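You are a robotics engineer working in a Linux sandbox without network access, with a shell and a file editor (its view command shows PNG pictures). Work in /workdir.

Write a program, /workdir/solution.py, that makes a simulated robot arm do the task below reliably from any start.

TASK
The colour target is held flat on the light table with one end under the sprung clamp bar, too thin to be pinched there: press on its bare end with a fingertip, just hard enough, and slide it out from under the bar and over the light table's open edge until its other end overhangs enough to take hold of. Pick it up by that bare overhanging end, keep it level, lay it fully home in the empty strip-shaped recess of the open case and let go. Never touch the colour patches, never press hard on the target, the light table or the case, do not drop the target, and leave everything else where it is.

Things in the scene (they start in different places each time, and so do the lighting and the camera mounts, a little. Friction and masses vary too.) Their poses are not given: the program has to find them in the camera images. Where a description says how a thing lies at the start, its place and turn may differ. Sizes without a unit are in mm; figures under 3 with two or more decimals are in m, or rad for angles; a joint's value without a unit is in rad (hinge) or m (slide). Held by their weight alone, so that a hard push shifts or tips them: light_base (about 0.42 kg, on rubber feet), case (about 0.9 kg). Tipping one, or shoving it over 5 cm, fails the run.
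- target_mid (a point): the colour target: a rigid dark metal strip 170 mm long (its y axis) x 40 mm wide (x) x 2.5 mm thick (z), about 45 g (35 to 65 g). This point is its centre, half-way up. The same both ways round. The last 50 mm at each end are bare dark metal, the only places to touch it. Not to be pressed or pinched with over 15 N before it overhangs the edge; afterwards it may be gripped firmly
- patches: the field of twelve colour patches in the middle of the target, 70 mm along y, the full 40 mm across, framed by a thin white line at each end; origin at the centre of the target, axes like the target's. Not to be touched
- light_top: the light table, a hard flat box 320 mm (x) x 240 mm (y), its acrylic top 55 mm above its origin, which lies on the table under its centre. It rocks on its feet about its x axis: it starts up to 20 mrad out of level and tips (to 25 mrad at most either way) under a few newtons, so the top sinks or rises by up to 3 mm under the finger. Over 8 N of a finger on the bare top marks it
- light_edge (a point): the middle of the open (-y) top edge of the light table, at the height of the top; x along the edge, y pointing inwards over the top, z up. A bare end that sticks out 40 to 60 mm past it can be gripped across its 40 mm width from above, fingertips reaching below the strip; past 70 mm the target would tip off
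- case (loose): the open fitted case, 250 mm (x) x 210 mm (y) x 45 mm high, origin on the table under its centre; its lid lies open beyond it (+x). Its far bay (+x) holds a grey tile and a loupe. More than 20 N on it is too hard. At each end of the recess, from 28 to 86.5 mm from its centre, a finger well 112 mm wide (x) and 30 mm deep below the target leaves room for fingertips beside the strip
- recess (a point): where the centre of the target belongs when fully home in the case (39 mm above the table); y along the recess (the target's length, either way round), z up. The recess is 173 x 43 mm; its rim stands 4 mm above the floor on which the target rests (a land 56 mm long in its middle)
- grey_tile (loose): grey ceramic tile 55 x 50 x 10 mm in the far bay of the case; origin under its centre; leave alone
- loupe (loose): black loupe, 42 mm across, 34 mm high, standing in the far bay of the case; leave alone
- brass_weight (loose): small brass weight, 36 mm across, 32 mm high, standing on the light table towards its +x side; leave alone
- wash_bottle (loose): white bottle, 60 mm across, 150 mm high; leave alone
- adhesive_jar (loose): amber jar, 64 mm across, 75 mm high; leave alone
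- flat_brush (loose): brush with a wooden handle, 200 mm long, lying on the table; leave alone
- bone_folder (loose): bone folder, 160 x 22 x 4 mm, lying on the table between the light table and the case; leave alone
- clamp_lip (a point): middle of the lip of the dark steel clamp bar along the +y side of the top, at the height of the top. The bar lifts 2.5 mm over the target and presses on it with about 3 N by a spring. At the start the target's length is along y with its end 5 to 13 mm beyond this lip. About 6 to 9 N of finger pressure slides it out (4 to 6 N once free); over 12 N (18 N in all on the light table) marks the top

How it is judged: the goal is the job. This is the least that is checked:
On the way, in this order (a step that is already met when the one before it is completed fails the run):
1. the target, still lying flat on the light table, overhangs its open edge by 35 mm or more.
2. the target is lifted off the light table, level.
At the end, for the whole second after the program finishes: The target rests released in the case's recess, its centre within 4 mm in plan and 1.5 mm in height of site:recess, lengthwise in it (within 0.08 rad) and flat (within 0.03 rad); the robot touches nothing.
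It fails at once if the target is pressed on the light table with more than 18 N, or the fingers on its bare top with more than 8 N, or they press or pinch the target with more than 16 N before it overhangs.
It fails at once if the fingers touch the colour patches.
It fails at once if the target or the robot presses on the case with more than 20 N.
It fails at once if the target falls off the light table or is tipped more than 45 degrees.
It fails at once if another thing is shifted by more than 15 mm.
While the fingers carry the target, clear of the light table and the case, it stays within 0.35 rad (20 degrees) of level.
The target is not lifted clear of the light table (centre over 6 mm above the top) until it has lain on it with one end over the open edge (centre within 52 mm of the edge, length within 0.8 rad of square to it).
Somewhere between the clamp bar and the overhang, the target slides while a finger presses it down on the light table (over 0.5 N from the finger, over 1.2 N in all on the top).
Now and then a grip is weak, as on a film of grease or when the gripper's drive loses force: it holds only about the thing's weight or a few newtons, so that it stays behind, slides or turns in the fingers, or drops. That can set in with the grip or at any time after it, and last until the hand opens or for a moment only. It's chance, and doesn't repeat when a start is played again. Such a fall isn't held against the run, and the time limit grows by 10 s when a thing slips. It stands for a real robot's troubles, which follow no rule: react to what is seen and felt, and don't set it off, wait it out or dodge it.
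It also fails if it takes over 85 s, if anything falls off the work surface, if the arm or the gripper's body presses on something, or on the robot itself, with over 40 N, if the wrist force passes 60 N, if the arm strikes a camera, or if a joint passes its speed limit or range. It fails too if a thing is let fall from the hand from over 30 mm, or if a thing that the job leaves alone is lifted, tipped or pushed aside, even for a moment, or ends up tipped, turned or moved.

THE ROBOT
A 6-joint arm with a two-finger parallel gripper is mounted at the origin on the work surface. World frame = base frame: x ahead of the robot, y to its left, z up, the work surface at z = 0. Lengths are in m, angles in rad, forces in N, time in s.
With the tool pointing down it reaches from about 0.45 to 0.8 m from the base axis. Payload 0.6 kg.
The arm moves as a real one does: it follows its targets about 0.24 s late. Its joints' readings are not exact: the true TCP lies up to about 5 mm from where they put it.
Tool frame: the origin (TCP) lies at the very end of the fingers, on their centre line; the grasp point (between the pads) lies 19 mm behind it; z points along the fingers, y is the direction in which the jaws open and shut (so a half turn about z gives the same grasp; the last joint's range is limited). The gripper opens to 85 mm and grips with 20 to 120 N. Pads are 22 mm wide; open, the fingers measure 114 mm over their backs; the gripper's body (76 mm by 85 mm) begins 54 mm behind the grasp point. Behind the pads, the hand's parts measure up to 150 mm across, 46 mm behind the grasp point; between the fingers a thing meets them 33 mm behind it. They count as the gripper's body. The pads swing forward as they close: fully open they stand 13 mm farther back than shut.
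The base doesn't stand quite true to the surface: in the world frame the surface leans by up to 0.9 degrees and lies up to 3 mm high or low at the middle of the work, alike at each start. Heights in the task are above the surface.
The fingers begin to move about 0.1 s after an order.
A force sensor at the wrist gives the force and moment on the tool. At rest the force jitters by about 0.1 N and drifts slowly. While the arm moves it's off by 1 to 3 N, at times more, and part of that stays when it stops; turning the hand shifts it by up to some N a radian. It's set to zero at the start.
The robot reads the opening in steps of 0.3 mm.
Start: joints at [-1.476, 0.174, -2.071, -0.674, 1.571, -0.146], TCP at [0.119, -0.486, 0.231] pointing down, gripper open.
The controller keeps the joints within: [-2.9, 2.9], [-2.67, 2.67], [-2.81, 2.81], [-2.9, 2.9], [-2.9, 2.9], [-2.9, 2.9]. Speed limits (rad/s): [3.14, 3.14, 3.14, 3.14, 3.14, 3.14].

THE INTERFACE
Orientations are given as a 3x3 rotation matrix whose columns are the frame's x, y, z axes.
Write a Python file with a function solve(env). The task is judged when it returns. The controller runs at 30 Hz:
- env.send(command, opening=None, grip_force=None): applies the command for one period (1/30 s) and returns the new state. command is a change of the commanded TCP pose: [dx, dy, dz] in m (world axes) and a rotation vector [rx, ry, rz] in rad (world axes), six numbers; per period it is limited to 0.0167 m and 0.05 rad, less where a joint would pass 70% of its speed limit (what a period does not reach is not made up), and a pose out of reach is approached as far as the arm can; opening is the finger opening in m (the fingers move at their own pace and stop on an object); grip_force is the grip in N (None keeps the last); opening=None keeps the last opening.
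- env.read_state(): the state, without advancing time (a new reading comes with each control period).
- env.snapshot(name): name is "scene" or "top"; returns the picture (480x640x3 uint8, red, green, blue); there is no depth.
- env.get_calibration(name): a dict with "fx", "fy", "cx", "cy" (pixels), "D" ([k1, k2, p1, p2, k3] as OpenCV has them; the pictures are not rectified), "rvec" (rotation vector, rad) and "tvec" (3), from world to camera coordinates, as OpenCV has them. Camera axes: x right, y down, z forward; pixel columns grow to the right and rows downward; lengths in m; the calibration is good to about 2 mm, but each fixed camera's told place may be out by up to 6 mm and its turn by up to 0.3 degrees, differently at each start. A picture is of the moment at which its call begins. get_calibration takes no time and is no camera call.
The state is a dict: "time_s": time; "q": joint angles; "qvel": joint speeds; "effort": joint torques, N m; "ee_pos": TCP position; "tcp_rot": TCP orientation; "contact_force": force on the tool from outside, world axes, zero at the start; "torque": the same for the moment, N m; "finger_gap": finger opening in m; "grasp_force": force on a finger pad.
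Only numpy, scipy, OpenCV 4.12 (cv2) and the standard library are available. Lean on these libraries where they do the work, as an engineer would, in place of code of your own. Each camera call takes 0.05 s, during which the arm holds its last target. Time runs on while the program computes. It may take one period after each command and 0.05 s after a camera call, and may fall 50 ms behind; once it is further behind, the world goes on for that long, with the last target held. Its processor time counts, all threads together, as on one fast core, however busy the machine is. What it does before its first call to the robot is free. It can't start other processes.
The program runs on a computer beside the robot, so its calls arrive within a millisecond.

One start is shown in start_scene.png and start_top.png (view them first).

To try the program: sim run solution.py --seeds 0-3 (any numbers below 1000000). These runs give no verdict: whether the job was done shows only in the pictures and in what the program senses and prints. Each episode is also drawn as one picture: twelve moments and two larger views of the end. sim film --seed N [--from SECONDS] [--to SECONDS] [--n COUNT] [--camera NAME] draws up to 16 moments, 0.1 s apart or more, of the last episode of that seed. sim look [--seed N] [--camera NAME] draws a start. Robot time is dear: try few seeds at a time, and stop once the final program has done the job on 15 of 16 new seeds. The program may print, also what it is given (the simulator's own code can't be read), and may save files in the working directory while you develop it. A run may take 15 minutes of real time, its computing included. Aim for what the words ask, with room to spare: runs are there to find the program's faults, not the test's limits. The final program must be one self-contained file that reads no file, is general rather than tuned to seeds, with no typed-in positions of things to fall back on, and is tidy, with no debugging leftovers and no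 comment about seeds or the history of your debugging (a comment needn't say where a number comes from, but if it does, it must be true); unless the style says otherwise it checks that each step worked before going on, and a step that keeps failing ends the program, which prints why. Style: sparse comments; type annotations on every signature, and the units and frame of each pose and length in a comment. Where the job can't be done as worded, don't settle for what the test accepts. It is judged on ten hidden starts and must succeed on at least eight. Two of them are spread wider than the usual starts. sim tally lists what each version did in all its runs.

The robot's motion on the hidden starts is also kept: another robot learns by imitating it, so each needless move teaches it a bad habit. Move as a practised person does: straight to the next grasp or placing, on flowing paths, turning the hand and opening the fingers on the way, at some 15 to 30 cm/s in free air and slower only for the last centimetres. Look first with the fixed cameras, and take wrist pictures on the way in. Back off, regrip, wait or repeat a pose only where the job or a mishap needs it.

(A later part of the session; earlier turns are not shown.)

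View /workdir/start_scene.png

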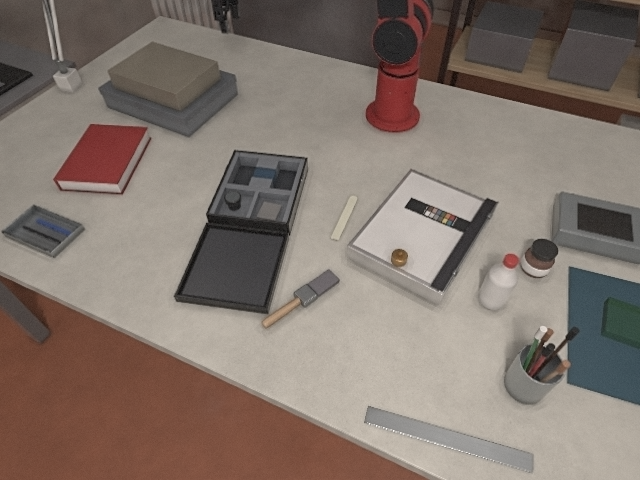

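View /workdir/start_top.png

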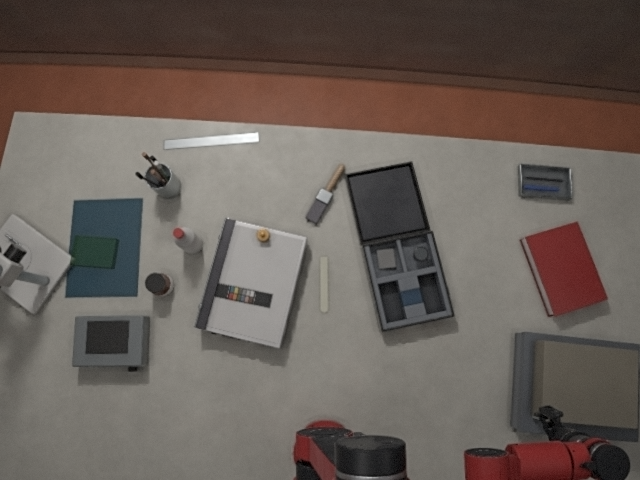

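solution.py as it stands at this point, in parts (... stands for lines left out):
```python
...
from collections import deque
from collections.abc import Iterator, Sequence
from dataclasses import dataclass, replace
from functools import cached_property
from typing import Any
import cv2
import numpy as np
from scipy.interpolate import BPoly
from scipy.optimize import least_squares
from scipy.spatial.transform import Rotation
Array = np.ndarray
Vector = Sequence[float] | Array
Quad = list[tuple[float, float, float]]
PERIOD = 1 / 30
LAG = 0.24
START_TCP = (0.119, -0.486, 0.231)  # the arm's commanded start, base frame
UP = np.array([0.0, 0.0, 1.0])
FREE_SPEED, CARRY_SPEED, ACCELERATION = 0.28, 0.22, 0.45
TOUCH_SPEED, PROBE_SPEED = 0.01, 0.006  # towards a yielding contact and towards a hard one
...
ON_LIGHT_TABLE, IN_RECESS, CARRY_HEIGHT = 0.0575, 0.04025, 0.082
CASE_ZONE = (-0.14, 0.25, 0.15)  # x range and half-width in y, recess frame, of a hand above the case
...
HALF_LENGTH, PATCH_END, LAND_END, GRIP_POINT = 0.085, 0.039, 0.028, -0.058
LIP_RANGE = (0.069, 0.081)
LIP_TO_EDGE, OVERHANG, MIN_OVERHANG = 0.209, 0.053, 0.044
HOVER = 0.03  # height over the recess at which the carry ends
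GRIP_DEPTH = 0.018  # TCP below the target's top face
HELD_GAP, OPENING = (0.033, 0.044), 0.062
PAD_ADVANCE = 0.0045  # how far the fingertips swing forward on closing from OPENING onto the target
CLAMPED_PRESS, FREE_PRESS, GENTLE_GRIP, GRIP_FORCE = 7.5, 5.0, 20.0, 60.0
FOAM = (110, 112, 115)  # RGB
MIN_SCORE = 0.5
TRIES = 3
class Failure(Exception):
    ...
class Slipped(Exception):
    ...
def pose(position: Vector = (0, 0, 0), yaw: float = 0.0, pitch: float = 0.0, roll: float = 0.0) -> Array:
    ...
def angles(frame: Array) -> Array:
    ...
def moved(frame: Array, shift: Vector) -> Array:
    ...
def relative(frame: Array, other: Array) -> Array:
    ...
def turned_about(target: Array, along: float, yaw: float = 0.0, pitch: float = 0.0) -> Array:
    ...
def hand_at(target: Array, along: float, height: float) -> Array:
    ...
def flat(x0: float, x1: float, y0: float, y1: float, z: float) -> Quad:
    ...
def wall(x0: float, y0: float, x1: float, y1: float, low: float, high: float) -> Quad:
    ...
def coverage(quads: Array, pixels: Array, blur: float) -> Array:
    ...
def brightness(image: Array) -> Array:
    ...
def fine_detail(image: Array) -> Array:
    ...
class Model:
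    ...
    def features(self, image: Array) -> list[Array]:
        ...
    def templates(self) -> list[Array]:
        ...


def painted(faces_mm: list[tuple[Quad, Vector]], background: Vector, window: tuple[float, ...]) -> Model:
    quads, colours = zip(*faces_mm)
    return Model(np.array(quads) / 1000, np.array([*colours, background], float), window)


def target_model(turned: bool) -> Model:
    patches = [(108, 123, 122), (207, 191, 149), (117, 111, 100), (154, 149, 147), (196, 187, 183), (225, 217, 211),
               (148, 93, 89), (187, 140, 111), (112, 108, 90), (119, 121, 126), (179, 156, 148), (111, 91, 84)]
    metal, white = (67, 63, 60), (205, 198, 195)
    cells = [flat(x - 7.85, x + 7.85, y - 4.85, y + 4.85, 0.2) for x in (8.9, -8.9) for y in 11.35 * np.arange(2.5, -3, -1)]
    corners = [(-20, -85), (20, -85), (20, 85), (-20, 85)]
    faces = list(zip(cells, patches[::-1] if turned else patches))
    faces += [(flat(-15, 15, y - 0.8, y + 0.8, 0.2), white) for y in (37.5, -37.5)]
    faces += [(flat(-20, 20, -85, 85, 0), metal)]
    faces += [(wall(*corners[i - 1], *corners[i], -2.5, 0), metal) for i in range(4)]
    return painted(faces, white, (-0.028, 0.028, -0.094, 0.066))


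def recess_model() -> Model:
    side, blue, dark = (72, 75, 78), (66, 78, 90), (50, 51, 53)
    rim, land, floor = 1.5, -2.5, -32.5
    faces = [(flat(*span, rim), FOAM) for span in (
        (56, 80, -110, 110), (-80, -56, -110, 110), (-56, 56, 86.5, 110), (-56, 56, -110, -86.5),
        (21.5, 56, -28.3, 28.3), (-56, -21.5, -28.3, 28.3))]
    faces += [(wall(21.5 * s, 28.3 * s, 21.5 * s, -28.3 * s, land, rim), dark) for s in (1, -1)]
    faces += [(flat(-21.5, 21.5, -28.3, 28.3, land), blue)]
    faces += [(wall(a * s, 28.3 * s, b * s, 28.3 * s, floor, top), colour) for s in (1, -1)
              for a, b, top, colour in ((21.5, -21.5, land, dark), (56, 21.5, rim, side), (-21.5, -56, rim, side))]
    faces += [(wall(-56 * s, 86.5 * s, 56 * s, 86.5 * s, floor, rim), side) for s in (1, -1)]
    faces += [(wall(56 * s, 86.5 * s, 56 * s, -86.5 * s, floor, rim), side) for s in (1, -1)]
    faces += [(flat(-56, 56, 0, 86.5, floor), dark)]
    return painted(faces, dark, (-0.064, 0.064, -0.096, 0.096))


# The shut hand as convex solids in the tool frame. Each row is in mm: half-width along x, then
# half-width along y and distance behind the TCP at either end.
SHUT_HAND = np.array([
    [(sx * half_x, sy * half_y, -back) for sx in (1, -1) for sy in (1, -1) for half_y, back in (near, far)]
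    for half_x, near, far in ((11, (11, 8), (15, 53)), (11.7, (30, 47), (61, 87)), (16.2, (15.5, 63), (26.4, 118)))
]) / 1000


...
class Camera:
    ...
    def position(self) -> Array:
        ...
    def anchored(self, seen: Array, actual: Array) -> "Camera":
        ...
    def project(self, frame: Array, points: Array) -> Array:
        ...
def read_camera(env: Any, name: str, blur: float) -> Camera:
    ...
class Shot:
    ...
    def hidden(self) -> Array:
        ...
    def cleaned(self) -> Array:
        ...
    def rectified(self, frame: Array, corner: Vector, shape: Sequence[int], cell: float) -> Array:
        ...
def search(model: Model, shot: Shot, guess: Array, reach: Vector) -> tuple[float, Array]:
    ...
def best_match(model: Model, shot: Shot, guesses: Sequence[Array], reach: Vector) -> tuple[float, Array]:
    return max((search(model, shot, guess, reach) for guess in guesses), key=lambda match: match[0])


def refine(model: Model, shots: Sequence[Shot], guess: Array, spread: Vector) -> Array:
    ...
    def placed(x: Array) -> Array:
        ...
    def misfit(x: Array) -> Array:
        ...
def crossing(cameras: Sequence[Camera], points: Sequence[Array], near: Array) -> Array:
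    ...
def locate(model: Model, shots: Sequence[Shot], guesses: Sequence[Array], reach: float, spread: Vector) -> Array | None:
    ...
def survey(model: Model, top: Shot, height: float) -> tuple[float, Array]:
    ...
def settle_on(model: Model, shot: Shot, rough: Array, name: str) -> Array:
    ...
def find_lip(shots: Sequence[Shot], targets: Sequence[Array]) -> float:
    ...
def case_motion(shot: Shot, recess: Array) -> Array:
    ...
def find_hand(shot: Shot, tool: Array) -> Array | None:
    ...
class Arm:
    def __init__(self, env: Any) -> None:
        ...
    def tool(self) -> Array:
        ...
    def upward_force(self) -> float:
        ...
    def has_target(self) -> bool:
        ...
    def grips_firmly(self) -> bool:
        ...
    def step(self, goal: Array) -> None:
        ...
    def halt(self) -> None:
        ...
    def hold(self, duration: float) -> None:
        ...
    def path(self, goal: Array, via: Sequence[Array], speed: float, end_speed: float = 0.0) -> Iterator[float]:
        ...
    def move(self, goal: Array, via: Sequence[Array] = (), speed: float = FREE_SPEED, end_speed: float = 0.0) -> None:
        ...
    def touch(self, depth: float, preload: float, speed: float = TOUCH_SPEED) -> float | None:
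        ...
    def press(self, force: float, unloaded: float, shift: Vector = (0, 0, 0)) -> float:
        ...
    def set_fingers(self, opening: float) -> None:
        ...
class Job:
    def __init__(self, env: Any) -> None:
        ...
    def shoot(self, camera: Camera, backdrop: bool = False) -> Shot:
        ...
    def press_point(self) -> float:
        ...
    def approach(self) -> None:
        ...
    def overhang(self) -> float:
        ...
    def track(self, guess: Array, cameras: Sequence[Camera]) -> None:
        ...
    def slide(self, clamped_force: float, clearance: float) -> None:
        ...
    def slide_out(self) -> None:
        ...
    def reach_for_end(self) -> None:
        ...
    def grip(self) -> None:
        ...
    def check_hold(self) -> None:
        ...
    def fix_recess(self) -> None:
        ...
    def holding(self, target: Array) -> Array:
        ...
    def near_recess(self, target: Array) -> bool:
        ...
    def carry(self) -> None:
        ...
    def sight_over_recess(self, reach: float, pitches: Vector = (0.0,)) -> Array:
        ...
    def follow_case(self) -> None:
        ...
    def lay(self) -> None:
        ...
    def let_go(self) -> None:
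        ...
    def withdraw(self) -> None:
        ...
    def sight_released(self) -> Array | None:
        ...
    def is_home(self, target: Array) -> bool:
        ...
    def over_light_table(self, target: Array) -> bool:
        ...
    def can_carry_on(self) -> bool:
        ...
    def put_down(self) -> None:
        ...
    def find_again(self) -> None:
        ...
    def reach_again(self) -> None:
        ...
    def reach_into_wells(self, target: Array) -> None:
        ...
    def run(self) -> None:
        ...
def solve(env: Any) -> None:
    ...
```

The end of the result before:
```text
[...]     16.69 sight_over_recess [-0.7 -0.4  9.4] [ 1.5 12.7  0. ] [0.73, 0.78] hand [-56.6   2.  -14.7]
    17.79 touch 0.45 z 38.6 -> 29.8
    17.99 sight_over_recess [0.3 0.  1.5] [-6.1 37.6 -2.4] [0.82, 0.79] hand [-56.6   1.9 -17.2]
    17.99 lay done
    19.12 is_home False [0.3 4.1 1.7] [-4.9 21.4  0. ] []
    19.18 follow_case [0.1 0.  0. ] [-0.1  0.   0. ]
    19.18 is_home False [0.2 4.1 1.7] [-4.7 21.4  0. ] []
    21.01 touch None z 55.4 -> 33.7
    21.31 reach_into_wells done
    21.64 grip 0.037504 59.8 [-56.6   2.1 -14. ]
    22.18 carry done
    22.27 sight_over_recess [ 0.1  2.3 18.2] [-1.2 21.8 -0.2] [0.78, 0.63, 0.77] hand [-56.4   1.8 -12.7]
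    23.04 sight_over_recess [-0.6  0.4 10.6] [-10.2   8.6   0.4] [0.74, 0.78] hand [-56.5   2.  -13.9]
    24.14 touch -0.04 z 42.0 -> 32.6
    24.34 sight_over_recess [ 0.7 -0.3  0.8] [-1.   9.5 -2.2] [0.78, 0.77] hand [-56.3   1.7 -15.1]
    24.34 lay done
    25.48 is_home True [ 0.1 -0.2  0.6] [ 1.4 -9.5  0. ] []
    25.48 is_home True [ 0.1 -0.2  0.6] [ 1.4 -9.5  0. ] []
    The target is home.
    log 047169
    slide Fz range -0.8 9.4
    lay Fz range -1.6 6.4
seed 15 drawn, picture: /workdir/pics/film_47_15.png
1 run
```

```bash
cd /workdir; sed -n '1,60p;335,900p' solution.py; awk 'length>120{print FILENAME": "NR}' solution.py
```

```text
"""Slide the colour target out of its clamp, pick it up by the overhang and lay it in its case.

Units are m, rad, N and s unless a name or comment says mm. A pose is a 4x4 matrix in the robot's
base frame unless noted. The target's frame lies at the centre of its top face, z up, y along the
strip away from the gripped end. The recess frame is the target's frame when it is fully home.
"""
from collections import deque
from collections.abc import Iterator, Sequence
from dataclasses import dataclass, replace
from functools import cached_property
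from typing import Any

import cv2
import numpy as np
from scipy.interpolate import BPoly
from scipy.optimize import least_squares
from scipy.spatial.transform import Rotation

Array = np.ndarray
Vector = Sequence[float] | Array
Quad = list[tuple[float, float, float]]

PERIOD = 1 / 30
LAG = 0.24
START_TCP = (0.119, -0.486, 0.231)  # the arm's commanded start, base frame
UP = np.array([0.0, 0.0, 1.0])
FREE_SPEED, CARRY_SPEED, ACCELERATION = 0.28, 0.22, 0.45
TOUCH_SPEED, PROBE_SPEED = 0.01, 0.006  # towards a yielding contact and towards a hard one

# Heights of the target's top face above the work surface.
ON_LIGHT_TABLE, IN_RECESS, CARRY_HEIGHT = 0.0575, 0.04025, 0.082
CASE_ZONE = (-0.14, 0.25, 0.15)  # x range and half-width in y, recess frame, of a hand above the case
# Lengths along the target's y, from its centre.
HALF_LENGTH, PATCH_END, LAND_END, GRIP_POINT = 0.085, 0.039, 0.028, -0.058
LIP_RANGE = (0.069, 0.081)
LIP_TO_EDGE, OVERHANG, MIN_OVERHANG = 0.209, 0.053, 0.044
HOVER = 0.03  # height over the recess at which the carry ends
GRIP_DEPTH = 0.018  # TCP below the target's top face
HELD_GAP, OPENING = (0.033, 0.044), 0.062
PAD_ADVANCE = 0.0045  # how far the fingertips swing forward on closing from OPENING onto the target
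CLAMPED_PRESS, FREE_PRESS, GENTLE_GRIP, GRIP_FORCE = 7.5, 5.0, 20.0, 60.0
FOAM = (110, 112, 115)  # RGB
MIN_SCORE = 0.5
TRIES = 3


class Failure(Exception):
    """A step that cannot be completed."""


class Slipped(Exception):
    """The target no longer sits in the fingers as it was gripped."""


# ---------------------------------------------------------------- geometry

def pose(position: Vector = (0, 0, 0), yaw: float = 0.0, pitch: float = 0.0, roll: float = 0.0) -> Array:
    """Pose turned by yaw about z, then by pitch about its own x and roll about its own y."""
    result = np.eye(4)
    result[:3, :3] = Rotation.from_euler("ZXY", [yaw, pitch, roll]).as_matrix()
    """Distance along the target from its centre to the clamp's lip."""
    cell, far = 0.0005, 0.086
    steps = np.zeros((2, 39))
    for shot, target in zip(shots, targets):
        view = shot.rectified(target, (0.04, far), (161, 40), cell).mean(2)
        steps += np.diff([view[:30].mean(0), view[-30:].mean(0)])
    return float(np.clip(far - cell * (steps.argmax(1).mean() + 0.5), *LIP_RANGE))


def case_motion(shot: Shot, recess: Array) -> Array:
    """How the case has moved, in the recess frame, since the backdrop was taken; read off its far bay."""
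    corner, shape, cell, margin = np.array([0.19, 0.115]), np.array([75, 80]), 0.002, 12
    before = fine_detail(Shot(shot.camera, shot.backdrop).rectified(recess, corner, shape, cell))
    now = fine_detail(shot.rectified(recess, corner + margin * cell, shape + 2 * margin, cell))
    place = cv2.minMaxLoc(cv2.matchTemplate(now, before, cv2.TM_CCOEFF_NORMED))[3]
    try:
        score, warp = cv2.findTransformECC(before, now, np.float32(np.c_[np.eye(2), place]), cv2.MOTION_EUCLIDEAN)
    except cv2.error:
        return np.eye(4)
    origin = corner - cell * (warp @ [*corner[::-1] / cell, 1] - margin)[::-1]
    return pose((*origin, 0), -warp[1, 0]) if score > 0.6 else np.eye(4)


def find_hand(shot: Shot, tool: Array) -> Array | None:
    """Pose, at the same height, at which the picture shows the shut hand."""
    zoom, size, margin = 4, 32, 11
    centre = shot.camera.project(tool, np.array([[0, 0, -0.02]]))[0]
    silhouette = np.zeros((size * zoom, size * zoom), np.float32)
    for solid in shot.camera.project(tool, SHUT_HAND):
        corners = ((solid - centre + size / 2) * zoom - 0.5).round().astype(np.int32)
        cv2.fillConvexPoly(silhouette, cv2.convexHull(corners), 1.0)
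    now, before = (cv2.getRectSubPix(image, (size + 2 * margin,) * 2, tuple(centre), patchType=cv2.CV_32F).mean(2)
                   for image in (shot.image, shot.backdrop))
    darkened = cv2.resize(1 - np.clip(now / (before + 1), 0.45, 0.75), None, fx=zoom, fy=zoom)
    _, score, _, place = cv2.minMaxLoc(cv2.matchTemplate(darkened, silhouette, cv2.TM_CCOEFF_NORMED))
    if score < 0.7:
        return None
    probes = np.array([shot.camera.project(moved(tool, step), np.zeros((1, 3)))[0] for step in
                       ((0, 0, 0), (0.01, 0, 0), (0, 0.01, 0))])
    shift = 0.01 * np.linalg.solve((probes[1:] - probes[0]).T, np.array(place) / zoom - margin)
    return moved(tool, (*shift, 0))


# ---------------------------------------------------------------- motion

class Arm:
    def __init__(self, env: Any) -> None:
        self.env = env
        self.state = env.read_state()
        heading = self.state["tcp_rot"][:2, 0]
        self.command = pose(START_TCP, np.arctan2(heading[1], heading[0]), np.pi)
        self.speed = 0.0
        self.opening: float | None = None
        self.grip_force: float | None = None
        self.expects_grip = False
        self.forces: deque[float] = deque([0.0], maxlen=15)

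    @property
    def tool(self) -> Array:
        """Measured TCP pose."""
        state = self.env.read_state()
        result = pose(state["ee_pos"])
        result[:3, :3] = state["tcp_rot"]
        return result

    @property
    def upward_force(self) -> float:
        return self.forces[-1]

    @property
    def has_target(self) -> bool:
        return HELD_GAP[0] < self.state["finger_gap"] < HELD_GAP[1]

    @property
    def grips_firmly(self) -> bool:
        return self.has_target and self.state["grasp_force"] > GRIP_FORCE / 3

    def step(self, goal: Array) -> None:
        turn = Rotation.from_matrix(goal[:3, :3] @ self.command[:3, :3].T).as_rotvec()
        shift = (goal - self.command)[:3, 3]
        self.state = self.env.send(np.r_[shift, turn], opening=self.opening, grip_force=self.grip_force)
        self.command, self.speed = goal, float(np.linalg.norm(shift)) / PERIOD
        self.forces.append(float(self.state["contact_force"][2]))
        if self.expects_grip and not self.grips_firmly:
            raise Slipped

    def halt(self) -> None:
        """Stop short by taking back the command's lead over the hand."""
        lead = (self.command - self.tool)[:3, 3]
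        steps = int(np.linalg.norm(lead) / 0.012) + 1
        for _ in range(steps):
            self.step(moved(self.command, -lead / steps))
        self.hold(0.3)

    def hold(self, duration: float) -> None:
        for _ in range(round(duration / PERIOD)):
            self.step(self.command)

    def path(self, goal: Array, via: Sequence[Array], speed: float, end_speed: float = 0.0) -> Iterator[float]:
        """Follow a Bezier curve shaped by `via`, yielding the length covered after each period.

        The curve is laid out in cylindrical coordinates, which keeps it away from the base.
        """
        start = self.command
        x, y, z = np.array([frame[:3, 3] for frame in (start, *via, goal)]).T
        radius, bearing, z = BPoly(np.c_[np.hypot(x, y), np.arctan2(y, x), z][:, None], [0, 1])(np.linspace(0, 1, 200)).T
        points = np.c_[radius * np.cos(bearing), radius * np.sin(bearing), z]
        arc = np.r_[0, np.cumsum(np.linalg.norm(np.diff(points, axis=0), axis=1))]
        turn = Rotation.from_matrix(goal[:3, :3] @ start[:3, :3].T).as_rotvec()
        length, covered, pace = max(arc[-1], 1e-6), 0.0, self.speed
        speed = min(speed, length / (np.linalg.norm(turn) + 1e-9))  # turn at 1 rad/s at most
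        gain = ACCELERATION * PERIOD
        while covered < length:
            braking = np.sqrt((end_speed + gain / 2) ** 2 + 2 * ACCELERATION * (length - covered)) - gain / 2
            pace = min(pace + gain, max(speed, pace - gain), max(braking, 0.003))
            covered = min(covered + pace * PERIOD, length)
            frame = pose([np.interp(covered, arc, axis) for axis in points.T])
            frame[:3, :3] = Rotation.from_rotvec(turn * covered / length).as_matrix() @ start[:3, :3]
            self.step(frame)
            self.speed = pace
            yield covered

    def move(self, goal: Array, via: Sequence[Array] = (), speed: float = FREE_SPEED, end_speed: float = 0.0) -> None:
        for _ in self.path(goal, via, speed, end_speed):
            pass

    def touch(self, depth: float, preload: float, speed: float = TOUCH_SPEED) -> float | None:
        """Sink until something is felt and stay `preload` beyond it; returns the unloaded force reading."""
        for _ in range(round(depth / speed / PERIOD)):
            unloaded = float(np.median(self.forces))
            self.step(moved(self.command, -speed * PERIOD * UP))
            if self.upward_force - unloaded > 2.0:
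                self.step(moved(self.command, (speed * LAG - preload) * UP))
                self.speed = 0.0
                return unloaded
        return None

    def press(self, force: float, unloaded: float, shift: Vector = (0, 0, 0)) -> float:
        """One period of moving by `shift` while regulating the downward force, which is returned."""
        felt = self.upward_force - unloaded
        self.step(moved(self.command, np.array(shift) + np.clip(2.4e-5 * (felt - force), -2e-4, 4e-4) * UP))
        return felt

    def set_fingers(self, opening: float) -> None:
        """Order an opening and wait for the fingers to stop."""
        self.opening = opening
        self.hold(0.2)
        for _ in range(30):
            gap = self.state["finger_gap"]
            self.hold(2 * PERIOD)
            if abs(self.state["finger_gap"] - gap) < 0.0005:
                break


# ---------------------------------------------------------------- the job

class Job:
    def __init__(self, env: Any) -> None:
        self.env = env
        self.arm = Arm(env)
        self.top, self.scene = read_camera(env, "top", 0.75), read_camera(env, "scene", 0.55)
        self.backdrops = {camera.name: env.snapshot(camera.name) for camera in (self.top, self.scene)}
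        shots = [Shot(camera, self.backdrops[camera.name]) for camera in (self.top, self.scene)]

        models = [target_model(turned) for turned in (False, True)]
        rough = survey(models[0], shots[0], ON_LIGHT_TABLE)[1]
        model = max(models, key=lambda candidate: search(candidate, shots[0], rough, (0.01, 0.01))[0])
        targets = [settle_on(model, shot, rough, "target") for shot in shots]
        self.lip = find_lip(shots, targets)
        self.target = pose(targets[1][:3, 3], angles(targets[0])[0])
        self.top, self.scene = (shot.camera.anchored(seen, self.target) for shot, seen in zip(shots, targets))
        self.pressed_model = replace(model, window=(-0.026, 0.026, -0.092, 0.014), by_pattern=True)
        self.held_model = replace(model, window=(-0.020, 0.020, -0.042, 0.070), by_pattern=True,
                                  colours=np.r_[model.colours[:-1], [FOAM]])

        model = recess_model()
        rough = survey(model, shots[0], IN_RECESS)[1]
        # The recess as each camera sees it, in that camera's frame.
        self.recess_views = {shot.camera.name: shot.camera.extrinsic @ settle_on(model, shot, rough, "recess")
                             for shot in shots}
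        self.recess = self.first_recess = rough
        self.case_cameras = [self.scene, self.top]
        self.edge = np.eye(4)  # where the target's centre line crosses the open edge
        self.gripped_at = self.arm.command  # TCP pose of the last grip
        self.in_hand = np.eye(4)  # target's pose in the tool frame

    def shoot(self, camera: Camera, backdrop: bool = False) -> Shot:
        return Shot(camera, self.env.snapshot(camera.name), self.backdrops[camera.name] if backdrop else None)

    def press_point(self) -> float:
        return (PATCH_END + self.lip) / 2

    def approach(self) -> None:
        """Fly to the light table and, on the way in, register the scene camera to the hand."""
        arm = self.arm
        arm.opening, arm.grip_force = 0.0, GRIP_FORCE
        arm.move(hand_at(self.target, self.press_point() - 0.03, 0.06),
                 [hand_at(self.target, -0.08, 0.09)], end_speed=0.12)
        for _ in range(TRIES):
            tool = arm.tool
            seen = find_hand(self.shoot(self.scene, backdrop=True), tool)
            if seen is not None:
                break
            arm.hold(0.2)
        else:
            raise Failure("the scene camera does not show the hand")
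        self.target = moved(self.target, (tool - seen)[:3, 3])
        self.top, self.scene = (camera.anchored(seen, tool) for camera in (self.top, self.scene))
        self.edge = self.target @ pose((0, self.lip - LIP_TO_EDGE, 0))

    def overhang(self) -> float:
        return HALF_LENGTH - relative(self.edge, self.target)[1, 3]

    def track(self, guess: Array, cameras: Sequence[Camera]) -> None:
        """Update the pose of the target under the finger, whose height fixes its depth in the scene picture."""
        finger = self.arm.tool[:3, 3]
        shots = [self.shoot(camera) for camera in cameras]
        seen = locate(self.pressed_model, shots, [guess], 0.014, (0.01, 0.01, 0.01, 0.02, 0.04))
        if seen is None:
            raise Failure("lost sight of the target on the light table")
        ray, normal = seen[:3, 3] - self.scene.position, seen[:3, 2]
        self.target = moved(seen, ray * ((finger - seen[:3, 3]) @ normal) / (ray @ normal))
        if len(cameras) > 1:
            self.top = self.top.anchored(seen, self.target)

    def slide(self, clamped_force: float, clearance: float) -> None:
        """Press on the bare end and push the target along until it overhangs or the finger slips."""
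        arm = self.arm
        above = hand_at(self.target, self.press_point(), clearance)
        arm.move(above, [moved(above, 0.03 * UP)], 0.12, TOUCH_SPEED)
        unloaded = arm.touch(clearance + 0.016, preload=0.0014)
        if unloaded is None:
            raise Failure("the finger did not meet the target")
        until_free = 2 * HALF_LENGTH - LIP_TO_EDGE - self.overhang() + 0.008
        force = clamped_force if until_free > 0 else FREE_PRESS
        for count in range(60):
            if arm.press(force, unloaded) > force - 1.5 and count > 3:
                break
        lying = self.target
        self.track(lying, [self.scene])
        self.edge = moved(self.edge, (self.target - lying)[:3, 3])
        start, origin, forward = arm.tool, self.target, -self.edge[:3, 1]
        stroke, pushed, pace, checks = OVERHANG - self.overhang(), 0.0, 0.0, [0.003, 0.009, 0.04]
        while pushed < stroke:
            force = clamped_force if pushed < until_free else FREE_PRESS
            limit = min(0.022 if force > FREE_PRESS else 0.05, np.sqrt(0.2 * (stroke - pushed)) + 0.002)
            pace = min(pace + 0.1 * PERIOD, limit if arm.upward_force - unloaded > 1.5 else 0.005)
            pushed += pace * PERIOD
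            arm.press(force, unloaded, forward * pace * PERIOD)
            travel = (arm.tool - start)[:3, 3]
            if checks and travel @ forward > checks[0]:
                checks.pop(0)
                expected = moved(origin, travel)
                self.track(expected, [self.scene])
                if (expected - self.target)[:3, 3] @ forward > 0.003:
                    arm.halt()
                    self.track(self.target, [self.scene])
                    return
        for _ in range(7):
            arm.press(FREE_PRESS, unloaded)
        self.track(moved(origin, (arm.tool - start)[:3, 3]), [self.scene, self.top])

    def slide_out(self) -> None:
        for attempt in range(TRIES):
            self.slide(CLAMPED_PRESS + 1.25 * attempt, 0.006 if attempt else 0.014)
            if self.overhang() > MIN_OVERHANG:
                return
            self.arm.move(moved(self.arm.command, 0.008 * UP))
        raise Failure("the target does not follow the finger to the edge")

    def reach_for_end(self) -> None:
        """Hop over the patches and come down astride the overhanging end."""
        arm = self.arm
        # The light table rocks back to about level once the finger is off it.
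        centre = self.target[:3, 3]
        self.target = pose((*centre[:2], arm.tool[2, 3]), angles(self.target)[0])
        goal = hand_at(self.target, GRIP_POINT, -GRIP_DEPTH)
        via = [moved(arm.command, 0.045 * UP), moved(goal, 0.07 * UP), moved(goal, 0.045 * UP)]
        for covered in arm.path(goal, via, 0.17):
            if covered > 0.015:
                arm.opening = OPENING
        arm.hold(0.15)

    def grip(self) -> None:
        arm = self.arm
        arm.grip_force = GRIP_FORCE
        arm.set_fingers(0.0)
        self.gripped_at, self.in_hand = arm.command, relative(arm.tool, self.target)
        arm.expects_grip = True

    def check_hold(self) -> None:
        """Make sure by sight that the target has neither stayed behind nor drooped."""
        expected = self.arm.tool @ self.in_hand
        guesses = [turned_about(expected, GRIP_POINT, pitch=pitch) for pitch in (0.0, -0.15, -0.3)]
        seen = locate(self.held_model, [self.shoot(self.scene)], guesses, 0.012, (0.01, 0.01, 0, 0, 0.1))
        if seen is None or angles(relative(expected, seen))[1] < -0.1:
            raise Slipped

    def fix_recess(self) -> None:
        """Place the recess by the registered cameras and anchor both to it, so their errors cancel there."""
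        cameras = [self.scene, self.top]
        views = [relative(camera.extrinsic, self.recess_views[camera.name]) for camera in cameras]
        level = (self.target[2, 3] - ON_LIGHT_TABLE + IN_RECESS) * UP
        centre = np.mean([crossing([camera], [view[:3, 3]], view[:3, 3] * [1, 1, 0] + level)
                          for camera, view in zip(cameras, views)], 0)
        self.recess = self.first_recess = pose(centre, angles(views[1])[0])
        self.case_cameras = [camera.anchored(view, self.recess) for camera, view in zip(cameras, views)]

    def holding(self, target: Array) -> Array:
        """TCP pose that puts the held target at the given pose."""
        return target @ np.linalg.inv(self.in_hand)

    def near_recess(self, target: Array) -> bool:
        return bool(np.hypot(*relative(self.recess, target)[:2, 3]) < 0.03)

    def carry(self) -> None:
        arm = self.arm
        held = arm.command @ self.in_hand
        goal = self.holding(moved(self.recess, HOVER * UP))
        if self.near_recess(held):
            arm.move(goal, [moved(arm.command, 0.02 * UP)], 0.08)
            return
        if not self.over_light_table(held):
            arm.move(self.holding(pose((*held[:2, 3], CARRY_HEIGHT), angles(held)[0])), speed=0.1)
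            arm.hold(0.1)
            self.check_hold()
        start = arm.command
        height = self.holding(moved(self.recess, (CARRY_HEIGHT - IN_RECESS) * UP))[2, 3]
        rise, fall = (moved(end, (height - end[2, 3]) * UP) for end in (start, goal))
        via = [moved(rise, 0.35 * (rise - start)[:3, 3])] * 2 + [moved(fall, 0.005 * UP)] * 2
        next_check = 0.045
        for covered in arm.path(goal, via, CARRY_SPEED, 0.04):
            if covered > next_check and np.linalg.norm((goal - arm.command)[:3, 3]) > 0.04:
                next_check += 0.1
                self.check_hold()

    def sight_over_recess(self, reach: float, pitches: Vector = (0.0,)) -> Array:
        """Measure the held target against the recess; returns its pose in the recess frame."""
        tool = self.arm.tool
        # Each camera is carried along with whatever the hand has moved since the first picture.
        shots = [self.shoot(camera.anchored(self.arm.tool, tool), backdrop=True) for camera in self.case_cameras]
        guesses = [turned_about(tool @ self.in_hand, GRIP_POINT, pitch=pitch) for pitch in pitches]
        seen = locate(self.held_model, shots, guesses, reach, (0.01, 0.01, 0.01, 0.04, 0.04))
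        if seen is None:
            raise Slipped
        self.in_hand = relative(tool, seen)
        return relative(self.recess, seen)

    def follow_case(self) -> None:
        shot = self.shoot(self.case_cameras[1], backdrop=True)
        self.recess = self.first_recess @ case_motion(shot, self.first_recess)

    def lay(self) -> None:
        """Lower the target into the recess, aiming afresh and then a little to either side if it lands on the rim."""
        arm = self.arm
        self.sight_over_recess(0.016, (0.0, -0.12))
        for sideways in (0.0, 0.0, 0.0012, -0.0012):
            aim = self.recess @ pose((sideways, 0, 0))
            arm.move(self.holding(moved(aim, 0.008 * UP)), speed=0.07)
            arm.hold(0.25)
            self.sight_over_recess(0.008)
            unloaded = self.in_hand
            arm.move(self.holding(moved(aim, 0.006 * UP)), speed=0.02, end_speed=TOUCH_SPEED)
            arm.touch(0.011, preload=0.0)
            arm.hold(0.1)
            # The soft pads let the target tip about the land's near end, so its height counts there.
            landed = self.sight_over_recess(0.008) @ [0, -LAND_END, 0, 1]
            self.in_hand = unloaded
            if landed[2] < 0.002:
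                return
            self.follow_case()

    def let_go(self) -> None:
        self.arm.expects_grip = False
        self.arm.set_fingers(OPENING - 0.004)

    def withdraw(self) -> None:
        self.arm.move(moved(self.arm.command, 0.06 * UP), speed=0.15)

    def sight_released(self) -> Array | None:
        """Pose of the released target if it lies in or on the recess."""
        shots = [self.shoot(camera, backdrop=True) for camera in self.case_cameras]
        return locate(self.held_model, shots, [self.recess], 0.012, (0.01, 0.01, 0.01, 0.04, 0.04))

    def is_home(self, target: Array) -> bool:
        offset = relative(self.recess, target)
        higher_end = offset[2, 3] + HALF_LENGTH * abs(offset[2, 1])
        return bool(np.hypot(*offset[:2, 3]) < 0.003 and offset[2, 3] < 0.0016 and higher_end < 0.003)

    # ------------------------------------------------------------ after a slip

    def over_light_table(self, target: Array) -> bool:
        _, inside, height = relative(self.edge, target)[:3, 3]
        return inside + HALF_LENGTH > 0.015 and height > -0.012

    def can_carry_on(self) -> bool:
        """Whether the fingers hold the target firmly again, in mid-air; notes how it now hangs."""
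        tool = self.arm.tool
        held = tool @ self.in_hand
        if not self.arm.grips_firmly or self.near_recess(held):
            return False
        guesses = [turned_about(held, GRIP_POINT, pitch=-droop) for droop in np.arange(0, 0.75, 0.1)]
        shots = [self.shoot(camera) for camera in (self.scene, self.top)]
        seen = locate(self.held_model, shots, guesses, 0.016, (0.01, 0.01, 0.005, 0.04, 0.1))
        if seen is None or angles(seen)[1] < (-0.06 if self.over_light_table(held) else -0.65):
            return False
        self.in_hand = relative(tool, seen)
        self.arm.expects_grip = True
        return True

    def put_down(self) -> None:
        """Set the loosely held target on the nearest support and open the hand."""
        arm = self.arm
        held = arm.command @ self.in_hand
        if arm.has_target:
            # The hand feels its way down from `above` over the TCP pose `spot` to `below` under it.
            x, y, _ = relative(self.recess, arm.command)[:3, 3]
            if self.over_light_table(held):
                spot, above, below = self.gripped_at, 0.03, 0.0
            elif CASE_ZONE[0] < x < CASE_ZONE[1] and abs(y) < CASE_ZONE[2]:
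                spot, above, below = self.holding(self.recess), 0.012, 0.004
            else:
                surface = self.recess[2, 3] - IN_RECESS
                spot, above, below = pose((*arm.command[:2, 3], surface), angles(held)[0] - np.pi / 2, np.pi), 0.012, 0.015
            height = (arm.command - spot)[2, 3]
            above = min(above, height)
            arm.move(moved(spot, above * UP), [moved(spot, height * UP)] * 3, 0.1)
            arm.touch(above + below, preload=0.0, speed=PROBE_SPEED if below > 0.01 else TOUCH_SPEED)
        self.let_go()

    def find_again(self) -> None:
        """Look for the released target, first between the open fingers and then all around."""
        arm, spread = self.arm, (0.01, 0.01, 0.01, 0.1, 0.1)
        last = arm.tool @ self.in_hand
        if self.over_light_table(last):
            guesses = [self.target @ pose(yaw=turn) for turn in np.arange(-0.16, 0.17, 0.08)]
            seen = locate(self.held_model, [self.shoot(self.scene)], guesses, 0.025, (0.01, 0.01, 0, 0.1, 0))
            if seen is not None:
                self.target = seen
                return
        aside = hand_at(pose((*last[:2, 3], 0.13), angles(last)[0]), GRIP_POINT - 0.05, 0.0)
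        arm.move(aside, [moved(arm.command, (0.13 - arm.command[2, 3]) * UP)] * 2, 0.15)
        arm.hold(0.2)
        shots = [self.shoot(camera) for camera in (self.scene, self.top)]
        guesses = [pose((*last[:2, 3], 0.03), turn, pitch) for turn in np.arange(-1.0, 1.05, 0.1) for pitch in (0, -0.3, 0.3)]
        rough = best_match(self.held_model, shots[1], guesses, (0.13, 0.2))[1]
        guesses = [pose(rough[:3, 3], angles(rough)[0], pitch) for pitch in np.arange(-0.6, 0.65, 0.1)]
        seen = locate(self.held_model, shots, guesses, 0.06, spread)
        if seen is None:
            raise Failure("the target is nowhere to be seen")
        self.target = seen

    def reach_again(self) -> None:
        """Get the fingers astride the end of the target, wherever it has come to lie."""
        arm = self.arm
        on_light_table = self.over_light_table(self.target) and self.overhang() < HALF_LENGTH
        goal = hand_at(self.target, GRIP_POINT, -GRIP_DEPTH)
        if on_light_table and self.overhang() < MIN_OVERHANG:
            arm.move(moved(arm.command, max(0.0, self.target[2, 3] + 0.04 - arm.command[2, 3]) * UP))
            arm.opening = 0.0
            self.slide_out()
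            self.reach_for_end()
        elif on_light_table:
            arm.opening = OPENING
            if np.hypot(*(goal - arm.command)[:2, 3]) > 0.009:
                arm.move(moved(arm.command, max(0.0, self.target[2, 3] + 0.015 - arm.command[2, 3]) * UP))
            arm.move(goal, [moved(goal, (arm.command - goal)[2, 3] * UP)] * 2, 0.1)
            arm.hold(0.2)
        else:
            arm.opening = OPENING
            above = hand_at(self.target, GRIP_POINT, 0.008)
            arm.move(above, [moved(above, (arm.command - above)[2, 3] * UP)] * 2, 0.15, TOUCH_SPEED)
            arm.touch(0.008 + GRIP_DEPTH + PAD_ADVANCE, preload=0.0, speed=PROBE_SPEED)
            arm.step(moved(arm.command, (arm.tool[2, 3] + PAD_ADVANCE - arm.command[2, 3]) * UP))
            arm.hold(0.6)
            arm.grip_force = GENTLE_GRIP
            arm.set_fingers(0.0)

    def reach_into_wells(self, target: Array) -> None:
        """Take up the last grip again, which centres the jaws well enough not to drag the case."""
        self.target = target
        goal = self.holding(target)
        self.arm.move(moved(goal, 0.012 * UP), [moved(goal, 0.03 * UP)], 0.1, TOUCH_SPEED)
        self.arm.touch(0.012, preload=-PAD_ADVANCE)
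        self.arm.hold(0.3)

    def run(self) -> None:
        arm = self.arm
        self.approach()
        self.slide_out()
        self.fix_recess()
        self.reach_for_end()
        for _ in range(2 * TRIES):
            regripped = not arm.expects_grip
            try:
                if regripped:
                    self.grip()
                self.carry()
                self.lay()
                self.let_go()
            except Slipped:
                arm.expects_grip = False
                arm.halt()
                if regripped and self.can_carry_on():
                    continue
                self.put_down()
            if self.near_recess(arm.command @ self.in_hand):
                self.withdraw()
                seen = self.sight_released()
                if seen is not None:
                    if not self.is_home(seen):
                        self.follow_case()
                    if self.is_home(seen):
                        return
                    self.reach_into_wells(seen)
                    continue
            self.find_again()
            self.reach_again()
        raise Failure("the target keeps slipping or missing the recess")


def solve(env: Any) -> None:
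    cv2.setNumThreads(1)
    try:
        Job(env).run()
    except Failure as failure:
        print(f"Stopped: {failure}.")
    else:
        print("The target is home.")
solution.py: 153
solution.py: 440
solution.py: 758
solution.py: 779
```

```bash
cd /workdir; python3 - <<'E'
s=open('solution.py').read()
def rep(a,b):
    global s
    assert s.count(a)==1,(a,s.count(a));s=s.replace(a,b)
a=s.index("PERIOD = ");b=s.index("class Failure")
s=s[:a]+'''PERIOD = 1 / 30  # s
LAG = 0.24  # s by which the arm trails its command
START_TCP = (0.119, -0.486, 0.231)  # m, the arm's commanded start, base frame
UP = np.array([0.0, 0.0, 1.0])
FREE_SPEED, CARRY_SPEED = 0.28, 0.22  # m/s
TOUCH_SPEED, PROBE_SPEED = 0.01, 0.006  # m/s, towards a yielding contact and towards a hard one
ACCELERATION = 0.45  # m/s^2

# Heights of the target's top face above the work surface, m.
ON_LIGHT_TABLE, IN_RECESS, CARRY_HEIGHT = 0.0575, 0.04025, 0.082
# Places along the target's y, m from its centre.
HALF_LENGTH, PATCH_END, LAND_END, GRIP_POINT = 0.085, 0.039, 0.028, -0.058
LIP_RANGE = (0.069, 0.081)
# Lengths along the target's y, m.
LIP_TO_EDGE, OVERHANG, MIN_OVERHANG = 0.209, 0.053, 0.044
HOVER = 0.03  # m over the recess at which the carry ends
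CASE_ZONE = (-0.14, 0.25, 0.15)  # m, recess frame: x range and half-width in y of a hand above the case
GRIP_DEPTH = 0.018  # m of the TCP below the target's top face
HELD_GAP, OPENING = (0.033, 0.044), 0.062  # m between the pads
PAD_ADVANCE = 0.0045  # m that the fingertips swing forward on closing from OPENING onto the target
CLAMPED_PRESS, FREE_PRESS, GENTLE_GRIP, GRIP_FORCE = 7.5, 5.0, 20.0, 60.0  # N
FOAM = (110, 112, 115)  # RGB
MIN_SCORE = 0.5  # least correlation that counts as seeing the target
TRIES = 3


'''+s[b:]
rep("from typing import Any","from operator import itemgetter\nfrom typing import Any")
rep("key=lambda match: match[0]","key=itemgetter(0)")
rep("max(models, key=lambda candidate: search(candidate, shots[0], rough, (0.01, 0.01))[0])","models[np.argmax([search(candidate, shots[0], rough, (0.01, 0.01))[0] for candidate in models])]")
rep("# The shut hand as convex","# The shut hand's silhouette as convex")
rep('''solids in the tool frame. Each row is in mm: half-width along x, then
# half-width along y and distance behind the TCP at either end.''','''solids in the tool frame. Each row is in mm: half-width
# along x, then half-width along y and distance behind the TCP at either end.''')
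rep('''        for _ in range(round(depth / speed / PERIOD)):
            unloaded = float(np.median(self.forces))
            self.step(moved(self.command, -speed * PERIOD * UP))
''','''        readings = list(self.forces)
        for _ in range(round(depth / speed / PERIOD)):
            unloaded = float(np.median(readings))
            self.step(moved(self.command, -speed * PERIOD * UP))
            readings.append(self.upward_force)
''')
rep("maxlen=15)","maxlen=8)  # latest upward force readings, N")
rep('''        for count in range(60):
            if arm.press(force, unloaded) > force - 1.5 and count > 3:
                break
''','''        for count in range(120):
            if arm.press(force, unloaded) > force - 1.5 and count > 3:
                break
        else:
            raise Failure("the finger's pressure does not build up")
''')
rep('''    cells = [flat(x - 7.85, x + 7.85, y - 4.85, y + 4.85, 0.2) for x in (8.9, -8.9) for y in 11.35 * np.arange(2.5, -3, -1)]''','''    cells = [flat(x - 7.85, x + 7.85, y - 4.85, y + 4.85, 0.2)
             for x in (8.9, -8.9) for y in 11.35 * np.arange(2.5, -3, -1)]''')
rep('''def target_model(turned: bool) -> Model:
''','''def target_model(turned: bool) -> Model:
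    """The target, either way round; faces in mm, window in m, target frame."""
''')
rep('''def recess_model() -> Model:
''','''def recess_model() -> Model:
    """The foam around the recess and its finger wells; faces in mm, window in m, recess frame."""
''')
rep('''        radius, bearing, z = BPoly(np.c_[np.hypot(x, y), np.arctan2(y, x), z][:, None], [0, 1])(np.linspace(0, 1, 200)).T
''','''        curve = BPoly(np.c_[np.hypot(x, y), np.arctan2(y, x), z][:, None], [0, 1])
        radius, bearing, z = curve(np.linspace(0, 1, 200)).T
''')
rep('''                surface = self.recess[2, 3] - IN_RECESS
                spot, above, below = pose((*arm.command[:2, 3], surface), angles(held)[0] - np.pi / 2, np.pi), 0.012, 0.015
''','''                on_surface = (*arm.command[:2, 3], self.recess[2, 3] - IN_RECESS)
                spot, above, below = pose(on_surface, angles(held)[0] - np.pi / 2, np.pi), 0.012, 0.015
''')
rep(" turn, pitch) for turn in np.arange(-1.0, 1.05, 0.1) for pitch"," turn, pitch)\n                   for turn in np.arange(-1.0, 1.05, 0.1) for pitch")
rep("        arm, spread = self.arm, (0.01, 0.01, 0.01, 0.1, 0.1)\n","        arm = self.arm\n");rep("0.06, spread)","0.06, (0.01, 0.01, 0.01, 0.1, 0.1))")
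rep("self.lip = find_lip(shots, targets)","self.lip = find_lip(shots, targets)  # m along the target's y")
rep("self.target = pose(targets[1][:3, 3], angles(targets[0])[0])","self.target = pose(targets[1][:3, 3], angles(targets[0])[0])  # where it last lay, base frame")
rep("self.recess = self.first_recess = rough","self.recess = self.first_recess = rough  # now and at the start, base frame")
rep("crosses the open edge","crosses the open edge, base frame");rep("TCP pose of the last grip","TCP pose of the last grip, base frame")
rep('''    def run(self) -> None:
''','''    def run(self) -> Array:
        """Do the job; returns the target's final pose in the recess frame."""
''')
rep('''                    if self.is_home(seen):
                        return
''','''                    if self.is_home(seen):
                        return relative(self.recess, seen)
''')
rep('''            except Slipped:
''','''            except Slipped:
                print(f"The hold on the target is in doubt at {arm.state['time_s']:.1f} s.")
''')
rep("        Job(env).run()","        offset = Job(env).run()")
rep('''        print("The target is home.")''','''        x, y, z = 1000 * offset[:3, 3]
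        print(f"The target is home, off by ({x:.1f}, {y:.1f}, {z:.1f}) mm and {angles(offset)[0]:.3f} rad.")''')
open('solution.py','w').write(s)
E
awk 'length>120{print FILENAME": "NR}' solution.py; sim run solution.py --seeds 100-107
```

```text
seed 100: ran (20.02 s, 0.19 s of it while the program computed)
  peaks (forces smoothed over 0.04 s; joint_speed as a share of its limit): {'wrist_N': 8.59, 'joint_speed': 0.21}
  printed:
    The target is home, off by (0.2, 0.1, 0.2) mm and 0.001 rad.
seed 101: ran (20.43 s, 0.23 s of it while the program computed)
  peaks (forces smoothed over 0.04 s; joint_speed as a share of its limit): {'wrist_N': 8.33, 'joint_speed': 0.18}
  printed:
    The hold on the target is in doubt at 12.1 s.
    The target is home, off by (0.5, -0.2, -0.2) mm and 0.006 rad.
seed 102: ran (18.25 s, 0.23 s of it while the program computed)
  peaks (forces smoothed over 0.04 s; joint_speed as a share of its limit): {'wrist_N': 9.47, 'joint_speed': 0.21}
  printed:
    The target is home, off by (0.3, 0.0, 0.3) mm and -0.006 rad.
seed 103: ran (17.23 s, 0.32 s of it while the program computed)
  peaks (forces smoothed over 0.04 s; joint_speed as a share of its limit): {'wrist_N': 9.98, 'joint_speed': 0.2}
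  printed:
    The target is home, off by (0.3, 0.2, -0.2) mm and -0.004 rad.
seed 104: ran (18.89 s, 0.21 s of it while the program computed)
  peaks (forces smoothed over 0.04 s; joint_speed as a share of its limit): {'wrist_N': 8.5, 'joint_speed': 0.2}
  printed:
    The target is home, off by (-0.7, 0.4, 0.0) mm and 0.011 rad.
seed 105: ran (19.96 s, 0.19 s of it while the program computed)
  peaks (forces smoothed over 0.04 s; joint_speed as a share of its limit): {'wrist_N': 8.06, 'joint_speed': 0.19}
  printed:
    The target is home, off by (0.4, 0.4, 1.4) mm and -0.006 rad.
seed 106: ran (19.03 s, 0.22 s of it while the program computed)
  peaks (forces smoothed over 0.04 s; joint_speed as a share of its limit): {'wrist_N': 8.2, 'joint_speed': 0.2}
  printed:
    The target is home, off by (0.1, 0.3, 1.1) mm and -0.003 rad.
seed 107: ran (17.61 s, 0.17 s of it while the program computed)
  peaks (forces smoothed over 0.04 s; joint_speed as a share of its limit): {'wrist_N': 9.26, 'joint_speed': 0.21}
  printed:
    The target is home, off by (-0.2, -0.6, 0.2) mm and 0.001 rad.
seed 100 drawn, picture: /workdir/pics/film_55_100.png
seed 101 drawn, picture: /workdir/pics/film_55_101.png
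seed 102 drawn, picture: /workdir/pics/film_55_102.png
seed 103 drawn, picture: /workdir/pics/film_55_103.png
seed 104 drawn, picture: /workdir/pics/film_55_104.png
seed 105 drawn, picture: /workdir/pics/film_55_105.png
seed 106 drawn, picture: /workdir/pics/film_55_106.png
seed 107 drawn, picture: /workdir/pics/film_55_107.png
8 run
```

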